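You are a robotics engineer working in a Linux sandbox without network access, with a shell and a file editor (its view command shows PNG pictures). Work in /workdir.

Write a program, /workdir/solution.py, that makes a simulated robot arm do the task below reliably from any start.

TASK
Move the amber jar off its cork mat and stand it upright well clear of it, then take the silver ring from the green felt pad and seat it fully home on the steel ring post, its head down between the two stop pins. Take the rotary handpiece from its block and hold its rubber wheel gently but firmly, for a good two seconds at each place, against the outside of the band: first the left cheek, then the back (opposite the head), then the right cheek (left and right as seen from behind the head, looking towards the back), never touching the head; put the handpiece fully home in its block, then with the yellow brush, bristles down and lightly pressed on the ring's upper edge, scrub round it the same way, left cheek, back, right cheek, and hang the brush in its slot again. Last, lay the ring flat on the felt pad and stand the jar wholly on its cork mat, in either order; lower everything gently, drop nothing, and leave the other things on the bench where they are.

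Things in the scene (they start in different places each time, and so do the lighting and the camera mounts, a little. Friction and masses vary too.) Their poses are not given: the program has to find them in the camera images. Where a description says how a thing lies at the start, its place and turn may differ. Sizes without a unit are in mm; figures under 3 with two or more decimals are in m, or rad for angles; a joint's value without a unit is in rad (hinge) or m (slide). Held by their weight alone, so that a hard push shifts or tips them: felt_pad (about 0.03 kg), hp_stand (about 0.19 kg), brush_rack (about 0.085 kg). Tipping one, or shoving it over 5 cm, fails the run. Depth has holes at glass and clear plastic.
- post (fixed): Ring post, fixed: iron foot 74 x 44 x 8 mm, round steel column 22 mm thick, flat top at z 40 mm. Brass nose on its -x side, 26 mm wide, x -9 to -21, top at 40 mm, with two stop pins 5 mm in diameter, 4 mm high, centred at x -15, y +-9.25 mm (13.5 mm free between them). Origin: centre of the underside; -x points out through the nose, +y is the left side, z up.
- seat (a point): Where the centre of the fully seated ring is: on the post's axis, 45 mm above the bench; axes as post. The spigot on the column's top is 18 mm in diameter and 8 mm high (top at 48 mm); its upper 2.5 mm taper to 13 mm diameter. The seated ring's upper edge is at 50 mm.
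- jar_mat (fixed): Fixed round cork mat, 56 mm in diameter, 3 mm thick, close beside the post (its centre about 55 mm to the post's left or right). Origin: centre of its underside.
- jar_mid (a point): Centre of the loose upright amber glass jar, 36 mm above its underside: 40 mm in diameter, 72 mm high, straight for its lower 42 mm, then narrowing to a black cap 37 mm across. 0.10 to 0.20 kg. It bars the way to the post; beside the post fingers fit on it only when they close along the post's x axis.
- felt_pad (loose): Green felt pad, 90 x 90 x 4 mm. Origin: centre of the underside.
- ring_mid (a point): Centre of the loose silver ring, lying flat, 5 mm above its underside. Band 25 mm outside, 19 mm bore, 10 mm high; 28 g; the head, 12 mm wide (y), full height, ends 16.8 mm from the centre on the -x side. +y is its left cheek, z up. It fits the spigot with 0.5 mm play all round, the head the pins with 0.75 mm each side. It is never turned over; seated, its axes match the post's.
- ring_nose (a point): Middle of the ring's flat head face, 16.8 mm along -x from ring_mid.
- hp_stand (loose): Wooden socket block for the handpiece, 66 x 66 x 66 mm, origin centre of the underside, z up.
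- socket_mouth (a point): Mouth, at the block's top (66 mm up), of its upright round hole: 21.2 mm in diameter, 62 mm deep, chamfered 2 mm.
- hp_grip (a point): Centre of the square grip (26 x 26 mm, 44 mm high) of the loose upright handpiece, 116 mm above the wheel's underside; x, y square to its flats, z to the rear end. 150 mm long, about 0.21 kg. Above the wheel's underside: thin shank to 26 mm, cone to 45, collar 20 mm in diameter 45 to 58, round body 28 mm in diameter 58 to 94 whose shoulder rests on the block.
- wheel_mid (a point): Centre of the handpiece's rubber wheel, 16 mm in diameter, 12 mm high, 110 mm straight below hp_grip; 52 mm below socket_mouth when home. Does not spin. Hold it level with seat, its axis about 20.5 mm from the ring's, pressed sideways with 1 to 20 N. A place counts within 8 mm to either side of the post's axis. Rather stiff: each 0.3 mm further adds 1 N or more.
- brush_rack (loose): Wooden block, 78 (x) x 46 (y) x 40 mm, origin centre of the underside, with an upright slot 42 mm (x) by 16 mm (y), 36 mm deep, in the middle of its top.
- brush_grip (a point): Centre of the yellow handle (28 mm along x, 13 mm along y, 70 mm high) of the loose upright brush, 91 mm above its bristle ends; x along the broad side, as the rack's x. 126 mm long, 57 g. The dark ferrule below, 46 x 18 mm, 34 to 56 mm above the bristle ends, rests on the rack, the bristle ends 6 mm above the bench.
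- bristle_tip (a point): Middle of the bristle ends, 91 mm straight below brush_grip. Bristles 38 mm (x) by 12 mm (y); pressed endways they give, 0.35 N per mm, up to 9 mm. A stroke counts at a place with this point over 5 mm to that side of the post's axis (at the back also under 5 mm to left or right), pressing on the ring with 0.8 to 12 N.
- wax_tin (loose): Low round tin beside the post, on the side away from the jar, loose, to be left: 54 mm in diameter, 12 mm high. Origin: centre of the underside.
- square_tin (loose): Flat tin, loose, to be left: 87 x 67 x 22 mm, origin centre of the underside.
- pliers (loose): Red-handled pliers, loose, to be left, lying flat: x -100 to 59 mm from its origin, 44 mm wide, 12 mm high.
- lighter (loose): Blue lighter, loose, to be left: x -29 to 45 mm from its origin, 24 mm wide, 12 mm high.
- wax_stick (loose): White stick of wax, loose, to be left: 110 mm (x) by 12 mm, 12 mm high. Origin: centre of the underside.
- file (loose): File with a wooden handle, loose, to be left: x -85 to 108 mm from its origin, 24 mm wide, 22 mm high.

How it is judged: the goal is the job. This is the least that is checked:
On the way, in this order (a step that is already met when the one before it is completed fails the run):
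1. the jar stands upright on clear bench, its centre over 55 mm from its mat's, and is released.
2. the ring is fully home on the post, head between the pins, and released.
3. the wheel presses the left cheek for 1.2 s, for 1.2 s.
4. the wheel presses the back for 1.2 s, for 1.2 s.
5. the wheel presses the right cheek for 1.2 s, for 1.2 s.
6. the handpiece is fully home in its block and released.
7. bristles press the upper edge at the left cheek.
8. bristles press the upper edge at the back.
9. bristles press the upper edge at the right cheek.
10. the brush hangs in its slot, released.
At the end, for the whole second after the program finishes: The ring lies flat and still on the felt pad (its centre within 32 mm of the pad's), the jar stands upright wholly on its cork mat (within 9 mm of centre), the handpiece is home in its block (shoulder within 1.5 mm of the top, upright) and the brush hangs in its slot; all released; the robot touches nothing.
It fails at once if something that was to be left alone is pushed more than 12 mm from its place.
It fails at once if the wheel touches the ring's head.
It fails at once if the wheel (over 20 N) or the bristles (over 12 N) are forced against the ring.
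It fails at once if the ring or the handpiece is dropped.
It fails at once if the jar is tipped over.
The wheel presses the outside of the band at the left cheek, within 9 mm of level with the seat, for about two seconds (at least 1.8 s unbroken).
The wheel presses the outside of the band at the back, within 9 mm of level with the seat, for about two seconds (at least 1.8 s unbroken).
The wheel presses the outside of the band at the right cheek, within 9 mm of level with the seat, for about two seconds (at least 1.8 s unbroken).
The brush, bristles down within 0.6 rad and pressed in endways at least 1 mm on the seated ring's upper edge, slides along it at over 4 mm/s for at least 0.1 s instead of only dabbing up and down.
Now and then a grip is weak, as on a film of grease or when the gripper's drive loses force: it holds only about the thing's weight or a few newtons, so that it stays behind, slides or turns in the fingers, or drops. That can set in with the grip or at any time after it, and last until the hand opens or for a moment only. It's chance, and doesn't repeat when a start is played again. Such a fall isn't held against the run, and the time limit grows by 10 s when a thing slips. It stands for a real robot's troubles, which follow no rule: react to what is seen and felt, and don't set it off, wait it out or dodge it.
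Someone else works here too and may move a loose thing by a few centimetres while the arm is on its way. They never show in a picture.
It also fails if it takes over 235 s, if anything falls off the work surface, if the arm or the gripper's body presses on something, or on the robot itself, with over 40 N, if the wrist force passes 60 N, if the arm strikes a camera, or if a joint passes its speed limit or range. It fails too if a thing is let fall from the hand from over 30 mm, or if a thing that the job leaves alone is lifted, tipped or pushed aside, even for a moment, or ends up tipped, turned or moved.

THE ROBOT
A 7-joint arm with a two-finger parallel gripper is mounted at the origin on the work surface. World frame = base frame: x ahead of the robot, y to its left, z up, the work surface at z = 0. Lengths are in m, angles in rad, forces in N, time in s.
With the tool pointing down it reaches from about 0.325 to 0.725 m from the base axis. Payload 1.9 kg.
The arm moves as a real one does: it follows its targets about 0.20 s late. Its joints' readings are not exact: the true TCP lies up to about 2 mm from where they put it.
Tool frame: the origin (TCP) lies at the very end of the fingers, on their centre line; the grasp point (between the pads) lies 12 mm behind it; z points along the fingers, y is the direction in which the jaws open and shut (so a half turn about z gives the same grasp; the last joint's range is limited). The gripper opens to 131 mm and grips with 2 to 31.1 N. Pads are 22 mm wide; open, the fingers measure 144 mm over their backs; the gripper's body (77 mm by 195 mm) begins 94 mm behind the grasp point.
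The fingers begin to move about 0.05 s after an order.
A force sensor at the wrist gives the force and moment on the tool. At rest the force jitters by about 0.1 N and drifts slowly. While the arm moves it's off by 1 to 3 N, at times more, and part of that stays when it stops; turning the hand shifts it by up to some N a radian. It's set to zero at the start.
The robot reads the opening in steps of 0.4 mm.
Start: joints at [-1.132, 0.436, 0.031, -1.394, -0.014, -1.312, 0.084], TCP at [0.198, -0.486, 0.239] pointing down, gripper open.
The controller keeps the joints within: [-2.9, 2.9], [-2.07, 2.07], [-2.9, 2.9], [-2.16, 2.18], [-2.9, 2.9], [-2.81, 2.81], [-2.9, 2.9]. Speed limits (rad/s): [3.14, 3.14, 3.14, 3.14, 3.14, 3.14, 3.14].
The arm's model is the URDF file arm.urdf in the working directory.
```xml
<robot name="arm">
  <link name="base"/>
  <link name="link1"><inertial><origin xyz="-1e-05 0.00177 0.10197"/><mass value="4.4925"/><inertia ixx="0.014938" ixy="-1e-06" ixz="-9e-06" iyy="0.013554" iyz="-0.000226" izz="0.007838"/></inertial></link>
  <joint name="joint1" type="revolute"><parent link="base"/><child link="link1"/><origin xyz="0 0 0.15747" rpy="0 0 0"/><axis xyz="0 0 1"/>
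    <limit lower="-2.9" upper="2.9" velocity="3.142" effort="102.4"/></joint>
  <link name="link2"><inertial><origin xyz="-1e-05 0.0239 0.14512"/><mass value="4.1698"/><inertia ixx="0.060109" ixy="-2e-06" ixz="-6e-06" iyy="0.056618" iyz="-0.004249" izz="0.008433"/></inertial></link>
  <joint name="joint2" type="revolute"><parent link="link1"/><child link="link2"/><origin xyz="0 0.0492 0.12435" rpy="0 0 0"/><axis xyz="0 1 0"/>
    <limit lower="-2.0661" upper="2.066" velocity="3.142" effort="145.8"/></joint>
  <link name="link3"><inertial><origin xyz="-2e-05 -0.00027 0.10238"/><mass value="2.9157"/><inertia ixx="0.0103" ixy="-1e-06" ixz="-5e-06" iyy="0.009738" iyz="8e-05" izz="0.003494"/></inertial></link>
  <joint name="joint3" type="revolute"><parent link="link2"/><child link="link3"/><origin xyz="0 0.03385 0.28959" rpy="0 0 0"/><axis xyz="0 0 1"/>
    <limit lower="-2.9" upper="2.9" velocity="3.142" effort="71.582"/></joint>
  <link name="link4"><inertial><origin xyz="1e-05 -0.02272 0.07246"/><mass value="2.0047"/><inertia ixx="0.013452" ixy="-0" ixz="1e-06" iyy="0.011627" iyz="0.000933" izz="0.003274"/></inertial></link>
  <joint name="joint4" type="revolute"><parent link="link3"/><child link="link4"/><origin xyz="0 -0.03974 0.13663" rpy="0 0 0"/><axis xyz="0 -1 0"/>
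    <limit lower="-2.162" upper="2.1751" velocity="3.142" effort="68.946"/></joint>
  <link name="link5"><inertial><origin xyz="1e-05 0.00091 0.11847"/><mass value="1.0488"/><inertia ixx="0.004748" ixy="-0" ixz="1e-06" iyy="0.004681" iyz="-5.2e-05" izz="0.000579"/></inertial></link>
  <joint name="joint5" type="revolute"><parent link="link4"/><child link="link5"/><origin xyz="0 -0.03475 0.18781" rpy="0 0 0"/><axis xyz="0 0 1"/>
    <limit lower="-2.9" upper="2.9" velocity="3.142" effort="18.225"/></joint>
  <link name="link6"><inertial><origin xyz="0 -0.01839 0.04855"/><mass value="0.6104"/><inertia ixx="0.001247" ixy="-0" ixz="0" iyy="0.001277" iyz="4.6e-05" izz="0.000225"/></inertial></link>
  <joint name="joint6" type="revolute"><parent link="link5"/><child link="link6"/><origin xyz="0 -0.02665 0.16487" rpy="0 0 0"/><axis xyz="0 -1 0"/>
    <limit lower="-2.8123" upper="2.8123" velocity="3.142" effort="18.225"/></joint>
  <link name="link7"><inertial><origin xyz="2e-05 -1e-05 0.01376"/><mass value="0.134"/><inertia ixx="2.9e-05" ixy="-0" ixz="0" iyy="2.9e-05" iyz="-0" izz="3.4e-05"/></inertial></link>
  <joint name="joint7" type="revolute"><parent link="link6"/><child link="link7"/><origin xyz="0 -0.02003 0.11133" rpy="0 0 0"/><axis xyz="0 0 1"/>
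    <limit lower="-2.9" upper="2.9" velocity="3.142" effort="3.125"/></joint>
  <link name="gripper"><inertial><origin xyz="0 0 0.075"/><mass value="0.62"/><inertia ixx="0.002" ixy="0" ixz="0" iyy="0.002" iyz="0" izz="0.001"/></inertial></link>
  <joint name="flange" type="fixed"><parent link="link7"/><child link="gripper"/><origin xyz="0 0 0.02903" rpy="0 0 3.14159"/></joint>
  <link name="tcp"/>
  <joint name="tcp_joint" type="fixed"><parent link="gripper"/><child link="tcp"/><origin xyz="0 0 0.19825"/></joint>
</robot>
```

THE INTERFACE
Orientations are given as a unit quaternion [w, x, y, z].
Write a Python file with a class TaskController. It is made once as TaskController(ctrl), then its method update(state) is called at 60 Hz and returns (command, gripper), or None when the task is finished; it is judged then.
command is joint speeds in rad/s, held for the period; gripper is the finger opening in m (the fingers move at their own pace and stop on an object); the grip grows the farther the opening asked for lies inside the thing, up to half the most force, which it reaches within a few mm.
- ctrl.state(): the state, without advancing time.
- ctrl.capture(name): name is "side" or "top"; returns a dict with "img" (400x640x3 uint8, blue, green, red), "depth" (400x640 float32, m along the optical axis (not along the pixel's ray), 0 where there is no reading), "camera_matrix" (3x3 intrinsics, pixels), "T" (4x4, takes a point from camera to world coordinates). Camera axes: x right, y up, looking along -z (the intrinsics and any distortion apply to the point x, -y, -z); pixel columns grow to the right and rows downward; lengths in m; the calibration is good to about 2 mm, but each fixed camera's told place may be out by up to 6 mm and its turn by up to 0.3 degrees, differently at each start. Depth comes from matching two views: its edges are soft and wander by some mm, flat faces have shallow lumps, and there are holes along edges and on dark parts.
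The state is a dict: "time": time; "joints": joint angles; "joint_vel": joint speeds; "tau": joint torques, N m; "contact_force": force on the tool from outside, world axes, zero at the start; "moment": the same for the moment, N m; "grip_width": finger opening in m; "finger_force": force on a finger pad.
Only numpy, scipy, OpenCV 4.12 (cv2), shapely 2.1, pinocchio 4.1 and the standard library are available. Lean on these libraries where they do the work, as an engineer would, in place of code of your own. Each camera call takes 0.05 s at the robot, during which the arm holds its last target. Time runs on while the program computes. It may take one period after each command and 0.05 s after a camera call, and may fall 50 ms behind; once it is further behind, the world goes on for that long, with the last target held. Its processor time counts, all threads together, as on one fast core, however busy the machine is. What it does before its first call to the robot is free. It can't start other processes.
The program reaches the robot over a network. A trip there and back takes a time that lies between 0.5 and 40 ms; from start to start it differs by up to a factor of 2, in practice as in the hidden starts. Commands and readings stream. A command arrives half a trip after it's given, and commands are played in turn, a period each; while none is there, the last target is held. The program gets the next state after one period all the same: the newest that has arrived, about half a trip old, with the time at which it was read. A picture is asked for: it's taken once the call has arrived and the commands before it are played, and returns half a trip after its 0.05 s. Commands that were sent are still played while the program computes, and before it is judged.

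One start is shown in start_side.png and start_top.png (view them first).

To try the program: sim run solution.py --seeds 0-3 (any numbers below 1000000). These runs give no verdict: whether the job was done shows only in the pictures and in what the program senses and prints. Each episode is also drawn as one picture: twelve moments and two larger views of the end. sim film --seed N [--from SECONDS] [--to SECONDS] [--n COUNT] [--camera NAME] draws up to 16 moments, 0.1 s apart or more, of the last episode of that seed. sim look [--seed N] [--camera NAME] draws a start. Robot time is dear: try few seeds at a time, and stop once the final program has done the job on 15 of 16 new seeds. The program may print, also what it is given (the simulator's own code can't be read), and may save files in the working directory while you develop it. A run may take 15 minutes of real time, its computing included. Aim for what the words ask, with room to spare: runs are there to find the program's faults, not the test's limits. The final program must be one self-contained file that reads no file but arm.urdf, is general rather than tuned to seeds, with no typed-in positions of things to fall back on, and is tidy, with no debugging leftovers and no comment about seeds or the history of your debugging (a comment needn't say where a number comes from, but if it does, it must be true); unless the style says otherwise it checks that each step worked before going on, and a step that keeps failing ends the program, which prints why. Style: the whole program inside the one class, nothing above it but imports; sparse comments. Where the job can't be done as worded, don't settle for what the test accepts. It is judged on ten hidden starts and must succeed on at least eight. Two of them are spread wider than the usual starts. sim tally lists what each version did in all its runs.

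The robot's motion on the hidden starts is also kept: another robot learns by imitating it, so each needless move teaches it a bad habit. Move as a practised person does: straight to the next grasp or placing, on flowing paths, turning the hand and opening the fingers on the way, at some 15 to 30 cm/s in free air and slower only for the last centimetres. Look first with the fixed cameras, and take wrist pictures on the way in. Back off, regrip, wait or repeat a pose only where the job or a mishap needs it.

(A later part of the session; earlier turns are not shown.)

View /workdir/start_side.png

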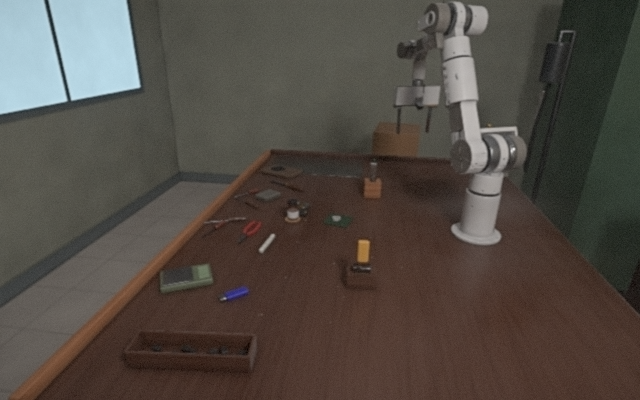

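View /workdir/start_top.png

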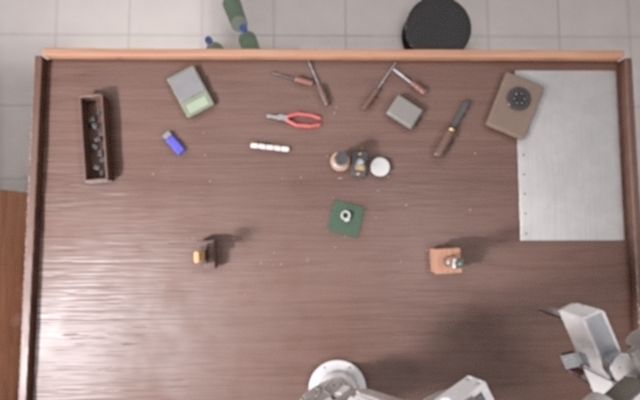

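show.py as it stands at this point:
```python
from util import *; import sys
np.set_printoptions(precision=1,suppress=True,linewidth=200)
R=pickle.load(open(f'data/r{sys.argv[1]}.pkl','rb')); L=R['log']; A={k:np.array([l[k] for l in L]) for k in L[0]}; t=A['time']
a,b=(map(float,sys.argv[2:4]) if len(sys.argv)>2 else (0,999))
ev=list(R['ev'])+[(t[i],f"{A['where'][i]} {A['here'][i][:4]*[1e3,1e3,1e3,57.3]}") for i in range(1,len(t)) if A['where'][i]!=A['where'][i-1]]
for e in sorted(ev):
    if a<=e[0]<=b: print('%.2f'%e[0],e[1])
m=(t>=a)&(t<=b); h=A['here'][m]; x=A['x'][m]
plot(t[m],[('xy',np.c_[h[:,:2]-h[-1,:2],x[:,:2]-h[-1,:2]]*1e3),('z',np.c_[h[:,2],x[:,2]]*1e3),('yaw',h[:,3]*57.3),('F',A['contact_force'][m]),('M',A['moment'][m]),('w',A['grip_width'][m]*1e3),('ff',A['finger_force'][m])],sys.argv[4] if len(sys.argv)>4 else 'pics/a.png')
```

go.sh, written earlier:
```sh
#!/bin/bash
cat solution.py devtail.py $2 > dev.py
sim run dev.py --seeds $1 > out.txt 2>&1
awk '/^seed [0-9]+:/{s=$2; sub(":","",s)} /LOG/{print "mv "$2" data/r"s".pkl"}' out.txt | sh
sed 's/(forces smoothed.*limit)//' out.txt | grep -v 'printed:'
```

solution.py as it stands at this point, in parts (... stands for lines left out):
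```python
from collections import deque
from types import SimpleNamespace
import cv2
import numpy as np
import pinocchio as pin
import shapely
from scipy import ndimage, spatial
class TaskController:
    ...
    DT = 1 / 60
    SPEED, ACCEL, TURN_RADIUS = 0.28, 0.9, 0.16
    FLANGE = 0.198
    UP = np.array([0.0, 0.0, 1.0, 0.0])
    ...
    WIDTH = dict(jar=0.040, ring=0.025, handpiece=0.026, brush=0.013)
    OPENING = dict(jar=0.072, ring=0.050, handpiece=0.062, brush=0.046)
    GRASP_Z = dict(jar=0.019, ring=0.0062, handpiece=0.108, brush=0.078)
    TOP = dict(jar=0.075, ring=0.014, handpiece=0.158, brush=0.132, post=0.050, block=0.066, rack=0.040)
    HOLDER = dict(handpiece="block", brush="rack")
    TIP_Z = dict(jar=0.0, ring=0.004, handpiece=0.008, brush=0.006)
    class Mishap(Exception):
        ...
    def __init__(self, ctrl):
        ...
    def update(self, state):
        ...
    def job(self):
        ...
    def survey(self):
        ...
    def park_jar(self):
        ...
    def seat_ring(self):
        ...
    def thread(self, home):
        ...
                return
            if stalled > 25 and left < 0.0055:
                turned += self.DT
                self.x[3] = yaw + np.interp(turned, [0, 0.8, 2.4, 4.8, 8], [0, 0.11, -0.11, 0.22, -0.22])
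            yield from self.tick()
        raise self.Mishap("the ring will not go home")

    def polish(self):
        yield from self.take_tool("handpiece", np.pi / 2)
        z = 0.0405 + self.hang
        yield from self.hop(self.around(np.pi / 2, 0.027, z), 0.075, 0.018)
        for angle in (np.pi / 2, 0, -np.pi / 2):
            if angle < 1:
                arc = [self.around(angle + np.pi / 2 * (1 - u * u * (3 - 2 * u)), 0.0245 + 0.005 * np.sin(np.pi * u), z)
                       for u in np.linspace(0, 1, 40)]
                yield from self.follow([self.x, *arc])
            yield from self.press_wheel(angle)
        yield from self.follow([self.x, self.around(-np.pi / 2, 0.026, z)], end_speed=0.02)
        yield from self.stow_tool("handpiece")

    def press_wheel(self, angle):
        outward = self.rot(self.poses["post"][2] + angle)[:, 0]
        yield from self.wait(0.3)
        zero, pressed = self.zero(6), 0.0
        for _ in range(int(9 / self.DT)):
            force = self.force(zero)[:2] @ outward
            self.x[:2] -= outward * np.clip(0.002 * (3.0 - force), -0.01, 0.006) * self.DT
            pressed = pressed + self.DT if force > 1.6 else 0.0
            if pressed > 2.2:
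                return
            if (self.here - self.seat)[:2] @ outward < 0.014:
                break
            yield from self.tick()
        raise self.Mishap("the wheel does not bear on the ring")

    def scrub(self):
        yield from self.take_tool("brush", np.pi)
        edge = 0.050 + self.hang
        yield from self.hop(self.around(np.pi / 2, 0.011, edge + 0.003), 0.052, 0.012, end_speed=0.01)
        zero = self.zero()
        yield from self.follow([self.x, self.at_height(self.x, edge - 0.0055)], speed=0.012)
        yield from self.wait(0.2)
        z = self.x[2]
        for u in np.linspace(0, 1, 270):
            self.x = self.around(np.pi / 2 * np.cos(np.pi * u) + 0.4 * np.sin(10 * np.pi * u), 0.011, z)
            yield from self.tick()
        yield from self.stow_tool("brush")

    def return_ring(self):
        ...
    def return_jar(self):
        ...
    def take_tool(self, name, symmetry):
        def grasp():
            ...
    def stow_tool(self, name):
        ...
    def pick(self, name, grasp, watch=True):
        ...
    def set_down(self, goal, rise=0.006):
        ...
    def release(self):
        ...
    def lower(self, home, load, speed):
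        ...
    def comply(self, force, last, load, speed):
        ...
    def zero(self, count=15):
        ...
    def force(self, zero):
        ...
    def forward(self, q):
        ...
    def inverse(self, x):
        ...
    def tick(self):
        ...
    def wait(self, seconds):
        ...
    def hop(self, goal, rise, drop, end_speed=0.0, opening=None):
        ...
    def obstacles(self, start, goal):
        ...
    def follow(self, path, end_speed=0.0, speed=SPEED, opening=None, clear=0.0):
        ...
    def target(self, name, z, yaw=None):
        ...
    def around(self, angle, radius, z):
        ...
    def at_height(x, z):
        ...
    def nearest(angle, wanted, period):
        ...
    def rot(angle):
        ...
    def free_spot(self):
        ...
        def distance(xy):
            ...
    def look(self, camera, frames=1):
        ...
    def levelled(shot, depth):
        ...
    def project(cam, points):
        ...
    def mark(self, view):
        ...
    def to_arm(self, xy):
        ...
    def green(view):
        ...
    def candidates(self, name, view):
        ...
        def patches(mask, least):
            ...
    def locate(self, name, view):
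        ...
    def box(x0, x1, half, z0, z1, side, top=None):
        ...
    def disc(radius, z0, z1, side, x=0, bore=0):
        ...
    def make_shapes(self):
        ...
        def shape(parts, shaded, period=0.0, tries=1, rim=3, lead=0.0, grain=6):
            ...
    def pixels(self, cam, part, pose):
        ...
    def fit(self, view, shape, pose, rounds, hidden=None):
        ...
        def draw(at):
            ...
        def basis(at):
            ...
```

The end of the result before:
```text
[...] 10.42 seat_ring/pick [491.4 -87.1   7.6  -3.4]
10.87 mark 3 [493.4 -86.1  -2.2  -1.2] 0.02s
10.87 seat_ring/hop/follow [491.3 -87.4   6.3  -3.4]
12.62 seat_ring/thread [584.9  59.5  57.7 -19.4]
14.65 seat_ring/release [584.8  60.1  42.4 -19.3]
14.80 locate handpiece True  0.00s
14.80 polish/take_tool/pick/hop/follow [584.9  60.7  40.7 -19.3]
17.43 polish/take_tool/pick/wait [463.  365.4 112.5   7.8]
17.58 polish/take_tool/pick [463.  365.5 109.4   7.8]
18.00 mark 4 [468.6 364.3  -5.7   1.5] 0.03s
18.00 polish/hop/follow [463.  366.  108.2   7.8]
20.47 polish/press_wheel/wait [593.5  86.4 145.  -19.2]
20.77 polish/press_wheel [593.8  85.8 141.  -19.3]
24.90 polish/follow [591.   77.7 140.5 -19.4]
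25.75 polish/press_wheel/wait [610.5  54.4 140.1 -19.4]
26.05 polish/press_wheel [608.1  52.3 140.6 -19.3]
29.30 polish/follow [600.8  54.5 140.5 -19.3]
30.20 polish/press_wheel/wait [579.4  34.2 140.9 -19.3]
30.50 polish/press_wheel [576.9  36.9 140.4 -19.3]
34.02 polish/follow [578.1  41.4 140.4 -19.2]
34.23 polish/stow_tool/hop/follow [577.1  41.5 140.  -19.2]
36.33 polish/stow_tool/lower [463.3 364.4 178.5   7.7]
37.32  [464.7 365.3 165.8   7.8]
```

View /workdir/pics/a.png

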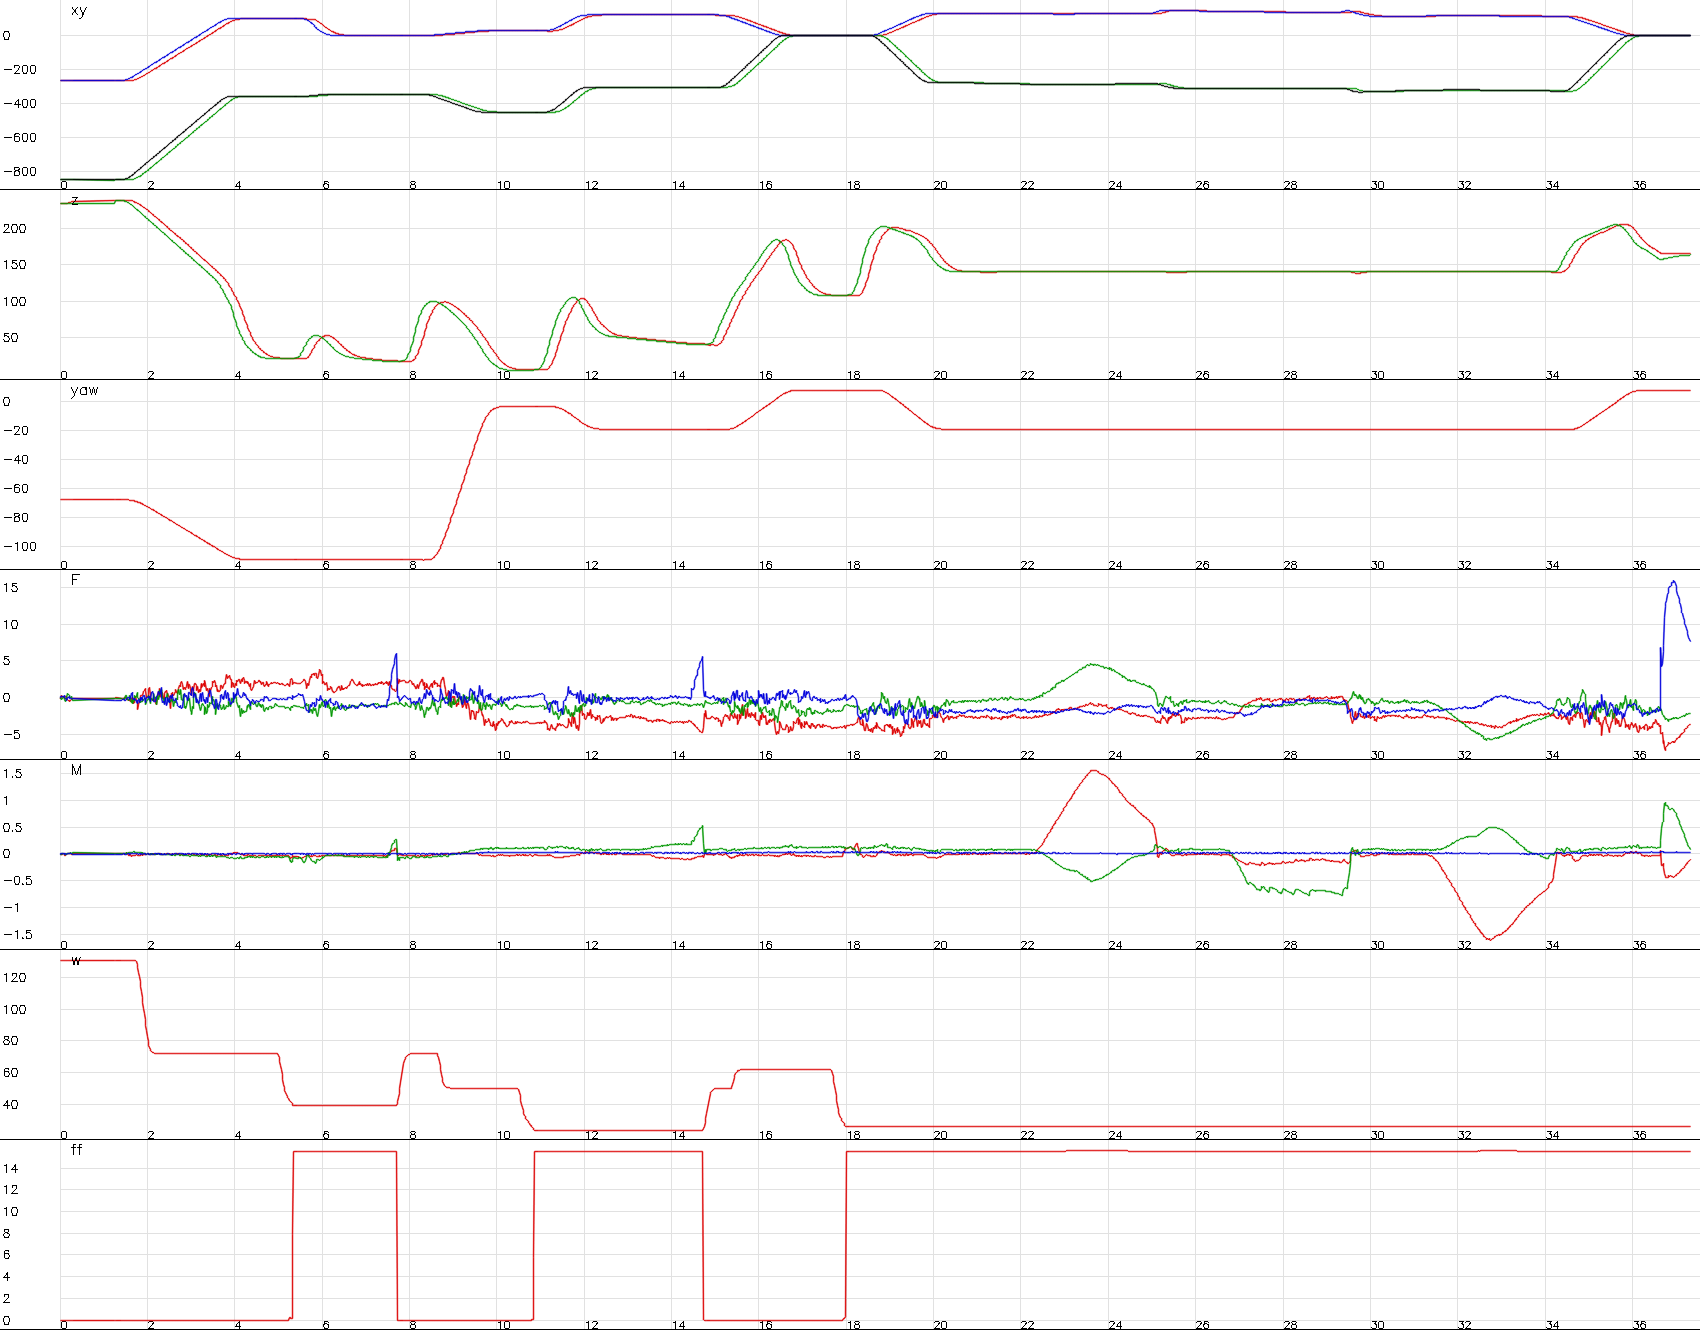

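```bash
cd /workdir; python3 - <<'E'
s=open('solution.py').read()
a=s.index("    def polish(self)"); b=s.index("    def scrub(self)")
s=s[:a]+'''    def polish(self):
        yield from self.take_tool("handpiece", np.pi / 2)
        yield from self.hop(self.wheel_at(np.pi / 2, 0.025), 0.075, 0.018)
        for angle in (np.pi / 2, 0, -np.pi / 2):
            if angle < 1:
                start = np.linalg.norm((self.x - self.seat)[:2])
                yield from self.follow([self.wheel_at(angle + np.pi / 4 * (1 + np.cos(np.pi * u)),
                                                      start + (0.0225 - start) * u + 0.009 * np.sin(np.pi * u) ** 0.6)
                                        for u in np.linspace(0, 0.999, 60)])
            yield from self.press_wheel(angle)
        yield from self.follow([self.x, self.wheel_at(-np.pi / 2, 0.026)], end_speed=0.02)
        yield from self.stow_tool("handpiece")

    def wheel_at(self, angle, radius):
        # The hand turns to press along the jaws' travel; pressed across it, the handpiece pivots on the pads.
        return self.around(angle, radius, 0.0405 + self.hang) - [0, 0, 0, 0.15 + 1.27 * (1 - abs(angle) / (np.pi / 2))]

    def press_wheel(self, angle):
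        outward = self.rot(self.poses["post"][2] + angle)[:, 0]
        yield from self.wait(0.1)
        zero, pressed = self.zero(6), 0.0
        for _ in range(int(9 / self.DT)):
            force = self.force(zero)[:2] @ outward
            self.x[:2] -= outward * np.interp(force, [0.5, 3.0, 6.0, 9.0], [0.008, 0, 0, -0.008]) * self.DT
            pressed = pressed + self.DT if force > 1.6 else 0.0
            if pressed > 2.1:
                return
            if (self.here - self.seat)[:2] @ outward < 0.014:
                break
            yield from self.tick()
        raise self.Mishap("the wheel does not bear on the ring")

'''+s[b:]
open('solution.py','w').write(s)
E
./go.sh 1-3; python3 show.py 1
```

View /workdir/pics/a.png

```text
seed 1: ran (19.06 s, 0.84 s of it while the program computed)
  peaks : {'wrist_N': 5.91, 'joint_speed': 0.53}
    Stopped: missed the handpiece
    LOG data/run_4193960.pkl t=17.8
seed 2: ran (45.52 s, 0.89 s of it while the program computed)
  peaks : {'wrist_N': 25.12, 'joint_speed': 0.55}
    Stopped: bumped into something
    LOG data/run_4308254.pkl t=44.2
    WEAK 42.35-42.70 brush scrub/hop/follow ff 2.7
seed 3: ran (38.03 s, 0.87 s of it while the program computed)
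  peaks : {'wrist_N': 8.09, 'joint_speed': 0.56}
    Stopped: the handpiece is not home
    LOG data/run_4438551.pkl t=36.7
    WEAK 18.99-18.99 handpiece polish/hop/follow ff 5.7
seed 1 drawn, picture: /workdir/pics/film_23_1.png
seed 2 drawn, picture: /workdir/pics/film_23_2.png
seed 3 drawn, picture: /workdir/pics/film_23_3.png
3 run
0.30 locate brush True [495.1 271.8   6.4] 0.17s
0.30 locate handpiece True [ 531.6 -253.8   71.6] 0.22s
0.30 locate jar True [615.7 -40.4   0. ] 0.03s
0.30 locate pad True [429.8 -96.5   5.1] 0.13s
0.30 locate post True [596.6  17.9  16.8] 0.21s
0.30 locate ring True [428.7 -98.3  47.6] 0.09s
0.30 survey [ 198.4 -486.2  236.8  -67.8]
1.29 locate jar True  0.00s
1.29 mark 1 [ 196.7 -478.9    1.    -5.4] 0.07s
1.29 park_jar/pick/hop/follow [ 198.  -486.2  238.5  -67.8]
4.76 park_jar/pick/wait [616.7 -44.5  26.6 -73.2]
4.91 park_jar/pick [616.7 -44.7  23.5 -73.2]
5.33 mark 2 [615.5 -40.4   1.3  -4.5] 0.04s
5.33 park_jar/set_down/hop/follow [616.9 -44.9  22.3 -73.2]
6.58 park_jar/set_down/lower [ 537.8 -104.8   30.2  -73.3]
7.58 park_jar/set_down/release [ 537.4 -105.1   19.2  -73.2]
7.72 locate ring False  0.01s
7.72 seat_ring/pick/hop/follow [ 537.3 -104.9   18.1  -73.2]
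10.33 seat_ring/pick/wait [ 430.2 -103.2   10.8   47.5]
10.48 seat_ring/pick [ 430.  -103.2    7.6   47.6]
10.92 mark 3 [426.7 -98.7   3.2  -4.4] 0.03s
10.92 seat_ring/hop/follow [ 429.9 -103.2    6.4   47.6]
12.63 seat_ring/thread [597.3  13.4  56.7  16.8]
14.65 seat_ring/release [598.3  13.3  42.5  16.8]
14.80 locate handpiece True  0.00s
14.80 polish/take_tool/pick/hop/follow [598.3  13.5  40.5  16.8]
17.28 polish/take_tool/pick/wait [ 533.8 -258.2  112.5  -18.4]
17.43 polish/take_tool/pick [ 533.8 -258.4  109.4  -18.4]
17.75  [ 533.8 -258.6  108.3  -18.4]
```

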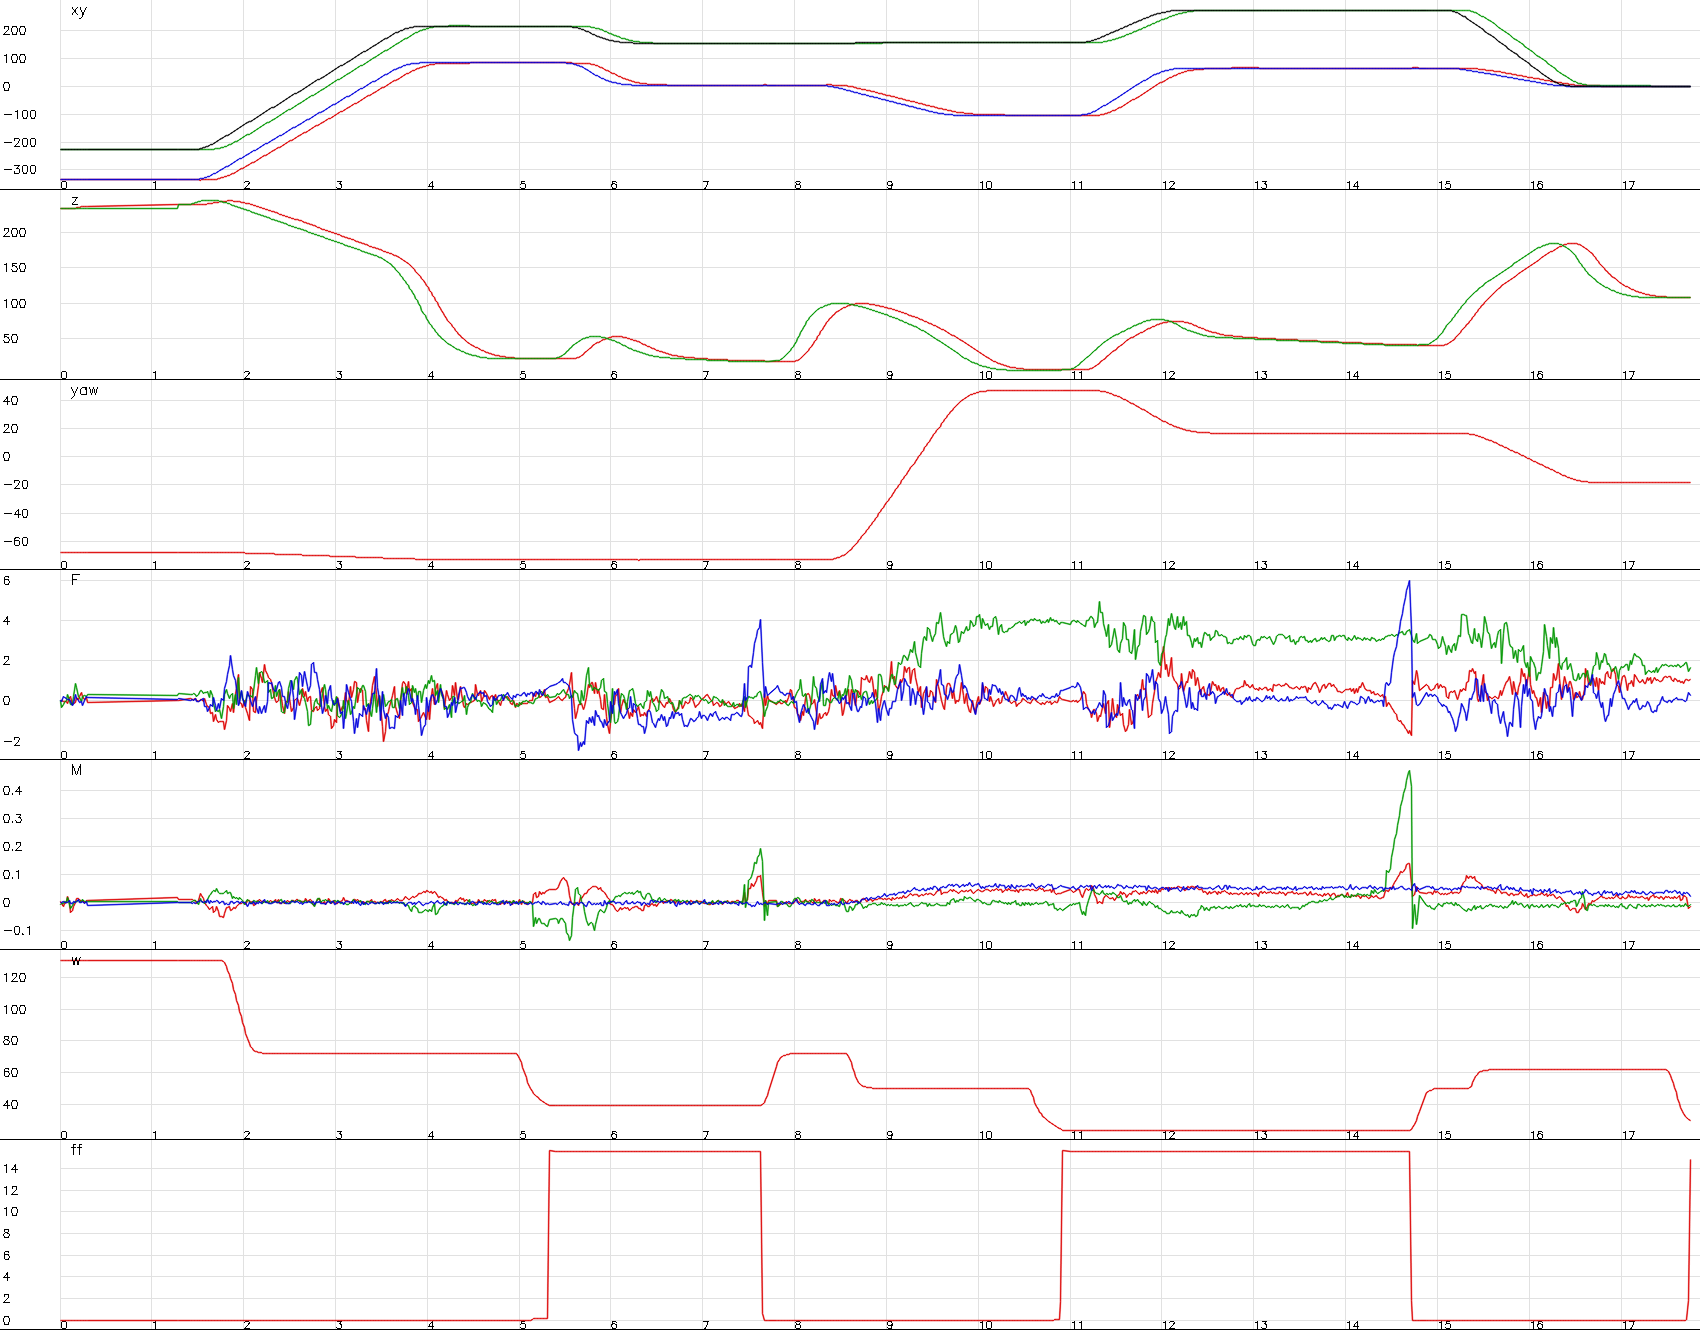

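```bash
cd /workdir; python3 show.py 2 17 50 pics/a.png; python3 show.py 3 17 50 pics/b.png; python3 - <<'E'
import pickle,numpy as np
np.set_printoptions(precision=2,suppress=True,linewidth=200)
for s,a,b in((2,42.25,42.9),(3,18.9,19.15)):
  for l in pickle.load(open(f'data/r{s}.pkl','rb'))['log']:
    if a<l['time']<b: print('%.2f'%l['time'],l['here'][:3]*1e3,l['contact_force'],l['moment'],'%.1f %.2f'%(l['grip_width']*1e3,l['finger_force']))
E
```

View /workdir/pics/a.png

View /workdir/pics/b.png

```text
17.34 mark 4 [584.1 362.6  -2.5   2.8] 0.03s
17.34 polish/hop/follow [581.8 365.5 108.2 -18.5]
19.96 polish/press_wheel/wait [622.7   6.4 144.9 -25. ]
20.06 polish/press_wheel [622.8   6.1 142.6 -25.1]
23.44 polish/follow [620.5  -3.  140.8 -25.1]
24.93 polish/press_wheel/wait [637.4 -31.3 139.8 -97. ]
25.02 polish/press_wheel [637.2 -29.4 140.3 -97.6]
27.94 polish/follow [632.9 -23.7 141.3 -97.9]
29.43 polish/press_wheel/wait [606.  -41.2 139.3 -26.2]
29.52 polish/press_wheel [607.  -40.3 139.7 -25.5]
32.36 polish/follow [610.5 -36.5 140.9 -25.2]
32.67 polish/stow_tool/hop/follow [610.4 -37.3 140.1 -25.1]
34.98 polish/stow_tool/lower [581.8 364.3 178.1 -18.5]
37.61 polish/stow_tool/release [581.7 365.4 108.6 -18.5]
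37.74 locate brush True  0.01s
37.74 scrub/take_tool/pick/hop/follow [582.2 365.6 107.7 -18.5]
41.62 scrub/take_tool/pick/wait [ 510.8 -272.3   82.7    9.2]
41.77 scrub/take_tool/pick [ 510.8 -272.4   79.5    9.2]
42.17 mark 5 [ 512.8 -268.4   -2.1   -3.9] 0.02s
42.17 scrub/hop/follow [ 510.8 -272.4   78.2    9.2]
44.17  [618.3 -11.2 147.9 -16.1]
17.38 mark 4 [ 398.3 -230.9   -0.9   -0.8] 0.04s
17.38 polish/hop/follow [ 397.5 -231.7  108.2  -22. ]
19.82 polish/press_wheel/wait [518.7  34.1 145.5  -6. ]
19.93 polish/press_wheel [518.8  34.3 143.   -6. ]
23.16 polish/follow [519.4  27.3 140.6  -5.9]
24.64 polish/press_wheel/wait [544.2   6.1 139.3 -77.6]
24.74 polish/press_wheel [543.5   7.5 139.9 -78.3]
27.56 polish/follow [538.7  10.7 141.2 -78.7]
29.04 polish/press_wheel/wait [517.9 -15.1 139.2  -7.2]
29.14 polish/press_wheel [519.  -14.1 139.8  -6.4]
32.01 polish/follow [520.6  -8.7 140.8  -6. ]
32.33 polish/stow_tool/hop/follow [520.7  -9.5 140.6  -5.9]
34.12 polish/stow_tool/lower [ 398.2 -230.5  178.4  -21.9]
36.71  [ 397.3 -231.6  112.6  -22. ]
42.27 [ 510.76 -272.44   78.17] [-0.44  0.77  0.41] [-0.01  0.   -0.01] 13.0 15.55
42.28 [ 510.77 -272.43   78.18] [-0.57  1.    0.6 ] [-0.   -0.   -0.01] 13.0 15.55
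42.30 [ 510.76 -272.44   78.18] [-0.42  0.88  0.57] [ 0.01 -0.01 -0.01] 13.0 15.55
42.32 [ 510.76 -272.44   78.17] [-0.51  0.85  0.4 ] [ 0.01 -0.   -0.01] 13.0 15.55
42.33 [ 510.77 -272.45   78.17] [-0.46  0.91  0.62] [ 0. -0. -0.] 13.0 15.55
42.35 [ 510.77 -272.45   78.18] [-0.42  0.79  0.44] [-0.01  0.    0.01] 13.0 8.72
42.37 [ 510.77 -272.44   78.18] [-0.4   0.83  0.45] [-0.02 -0.01 -0.01] 13.0 5.03
42.38 [ 510.76 -272.44   78.18] [-0.06  0.66  0.33] [-0.04 -0.04 -0.  ] 13.0 3.70
42.40 [ 510.66 -272.37   78.19] [0.11 0.39 0.03] [-0.04 -0.06 -0.01] 13.0 3.18
42.42 [ 510.37 -272.22   78.21] [ 0.1   0.44 -0.42] [-0.02 -0.04 -0.01] 13.0 2.95
42.43 [ 509.97 -271.95   78.31] [-0.12  0.72 -0.52] [-0.02 -0.03  0.  ] 13.0 2.84
42.45 [ 509.59 -271.78   78.59] [-0.28  0.48 -0.49] [-0.07 -0.02  0.01] 13.0 2.80
42.47 [ 509.29 -271.6    79.11] [-0.54  0.6  -1.08] [-0.04 -0.01 -0.  ] 13.0 2.76
42.48 [ 509.13 -271.52   79.93] [-0.39  0.58 -1.25] [-0.05 -0.01  0.  ] 13.0 2.75
42.50 [ 509.06 -271.49   81.05] [ 0.03  0.49 -1.2 ] [-0.05 -0.01  0.01] 13.0 2.75
42.52 [ 509.06 -271.51   82.49] [-0.04  0.49 -0.67] [-0.03 -0.01 -0.  ] 13.0 2.74
42.53 [ 509.15 -271.51   84.22] [-0.21  1.13 -0.74] [-0.01 -0.01 -0.  ] 13.0 2.74
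42.55 [ 509.26 -271.55   86.22] [-0.14  0.5  -0.48] [ 0.01 -0.01 -0.01] 13.0 2.74
42.57 [ 509.4  -271.57   88.45] [-0.11  0.47 -0.85] [ 0.02 -0.01  0.  ] 13.0 2.74
42.58 [ 509.55 -271.6    90.9 ] [-0.3   1.14 -1.22] [ 0.01 -0.01  0.  ] 13.0 2.74
42.60 [ 509.73 -271.64   93.56] [ 0.06  0.73 -1.1 ] [ 0.02 -0.   -0.  ] 13.0 2.74
42.62 [ 509.94 -271.72   96.39] [-0.23 -0.01 -1.63] [ 0.03 -0.01 -0.  ] 13.0 2.74
42.63 [ 510.13 -271.83   99.36] [-0.17 -0.1  -1.31] [ 0.02 -0.01 -0.  ] 13.0 2.74
42.65 [ 510.34 -271.94  102.43] [-0.2  -0.73 -1.03] [ 0.03 -0.   -0.  ] 13.0 2.74
42.67 [ 510.51 -272.08  105.54] [-0.37 -0.65 -0.79] [ 0.02 -0.   -0.01] 13.0 2.74
42.68 [ 510.67 -272.2   108.64] [-0.34 -0.27 -0.52] [ 0.01 -0.   -0.  ] 13.0 2.74
42.70 [ 510.83 -272.32  111.71] [-1.06 -0.1  -0.3 ] [ 0.02 -0.01 -0.  ] 13.0 2.74
42.72 [ 510.96 -272.43  114.67] [-0.98  0.78 -0.87] [ 0.01 -0.02  0.  ] 13.0 15.67
42.73 [ 511.02 -272.46  117.48] [-1.03  1.36 -0.7 ] [ 0.   -0.01 -0.  ] 13.0 15.55
42.75 [ 511.07 -272.5   120.2 ] [-0.7   1.36 -0.41] [ 0.01 -0.01  0.  ] 13.0 15.55
42.77 [ 511.11 -272.49  122.79] [-0.61  1.   -0.19] [-0.02 -0.02 -0.  ] 13.0 15.55
42.78 [ 511.14 -272.35  125.27] [-0.69  0.75 -0.17] [-0.03  0.   -0.01] 13.0 15.55
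42.80 [ 511.19 -272.06  127.63] [-0.56  0.62 -0.58] [-0.03  0.02 -0.  ] 13.0 15.55
42.82 [ 511.32 -271.55  129.88] [-0.18 -0.25 -0.44] [-0.05  0.02 -0.01] 13.0 15.55
42.83 [ 511.53 -270.84  132.05] [-0.64  0.45 -0.39] [-0.11  0.01 -0.  ] 13.0 15.55
42.85 [ 511.91 -270.01  134.17] [-0.49 -0.58 -0.25] [-0.14  0.01  0.  ] 13.0 15.55
42.87 [ 512.38 -268.82  136.19] [ 0.03 -0.82 -0.22] [-0.14  0.02 -0.  ] 13.0 15.55
42.88 [ 512.99 -267.38  138.15] [ 0.98 -0.24 -0.22] [-0.14  0.03 -0.01] 13.0 15.55
18.91 [474.14 -64.3  215.01] [ 0.33  0.64 -2.29] [ 0.01  0.   -0.01] 27.5 15.03
18.93 [476.07 -60.12 215.06] [-0.19 -0.24 -1.81] [ 0.01  0.   -0.01] 27.5 15.03
18.94 [478.01 -55.95 215.08] [-0.46  0.5  -1.26] [ 0.02  0.01 -0.01] 27.5 15.03
18.96 [479.96 -51.77 215.05] [ 0.11  0.75 -1.37] [ 0.02  0.01 -0.  ] 27.5 15.03
18.98 [481.9  -47.6  214.97] [-0.48  0.27 -1.26] [ 0.  0. -0.] 27.5 15.03
18.99 [483.85 -43.47 214.9 ] [-0.84  0.91 -1.11] [-0.06  0.05  0.1 ] 26.0 5.66
19.01 [486.   -39.29 214.77] [-0.61  0.19 -1.2 ] [-0.01 -0.02 -0.03] 26.0 15.55
19.02 [487.93 -35.03 214.32] [ 0.08 -0.1  -2.17] [ 0.05 -0.09 -0.01] 26.0 15.55
19.04 [489.66 -30.87 213.83] [-0.84  0.72 -2.19] [0.03 0.07 0.  ] 26.0 15.55
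19.06 [491.53 -26.73 213.2 ] [-0.39 -0.09 -1.67] [-0.    0.04  0.  ] 26.0 15.55
19.07 [493.46 -22.56 212.47] [ 0.18 -0.07 -1.85] [ 0.04 -0.04 -0.  ] 26.0 15.55
19.09 [495.25 -18.47 211.66] [-0.79 -0.16 -2.79] [ 0.06 -0.04  0.  ] 26.0 15.55
19.11 [496.94 -14.49 210.72] [-0.82  0.44 -1.9 ] [ 0.05 -0.   -0.01] 26.0 15.55
19.12 [498.61 -10.6  209.61] [-0.3  -0.18 -2.45] [ 0.04 -0.01  0.  ] 26.0 15.55
19.14 [500.23  -6.81 208.37] [-0.01  0.42 -3.4 ] [ 0.07 -0.    0.  ] 26.0 15.55
```

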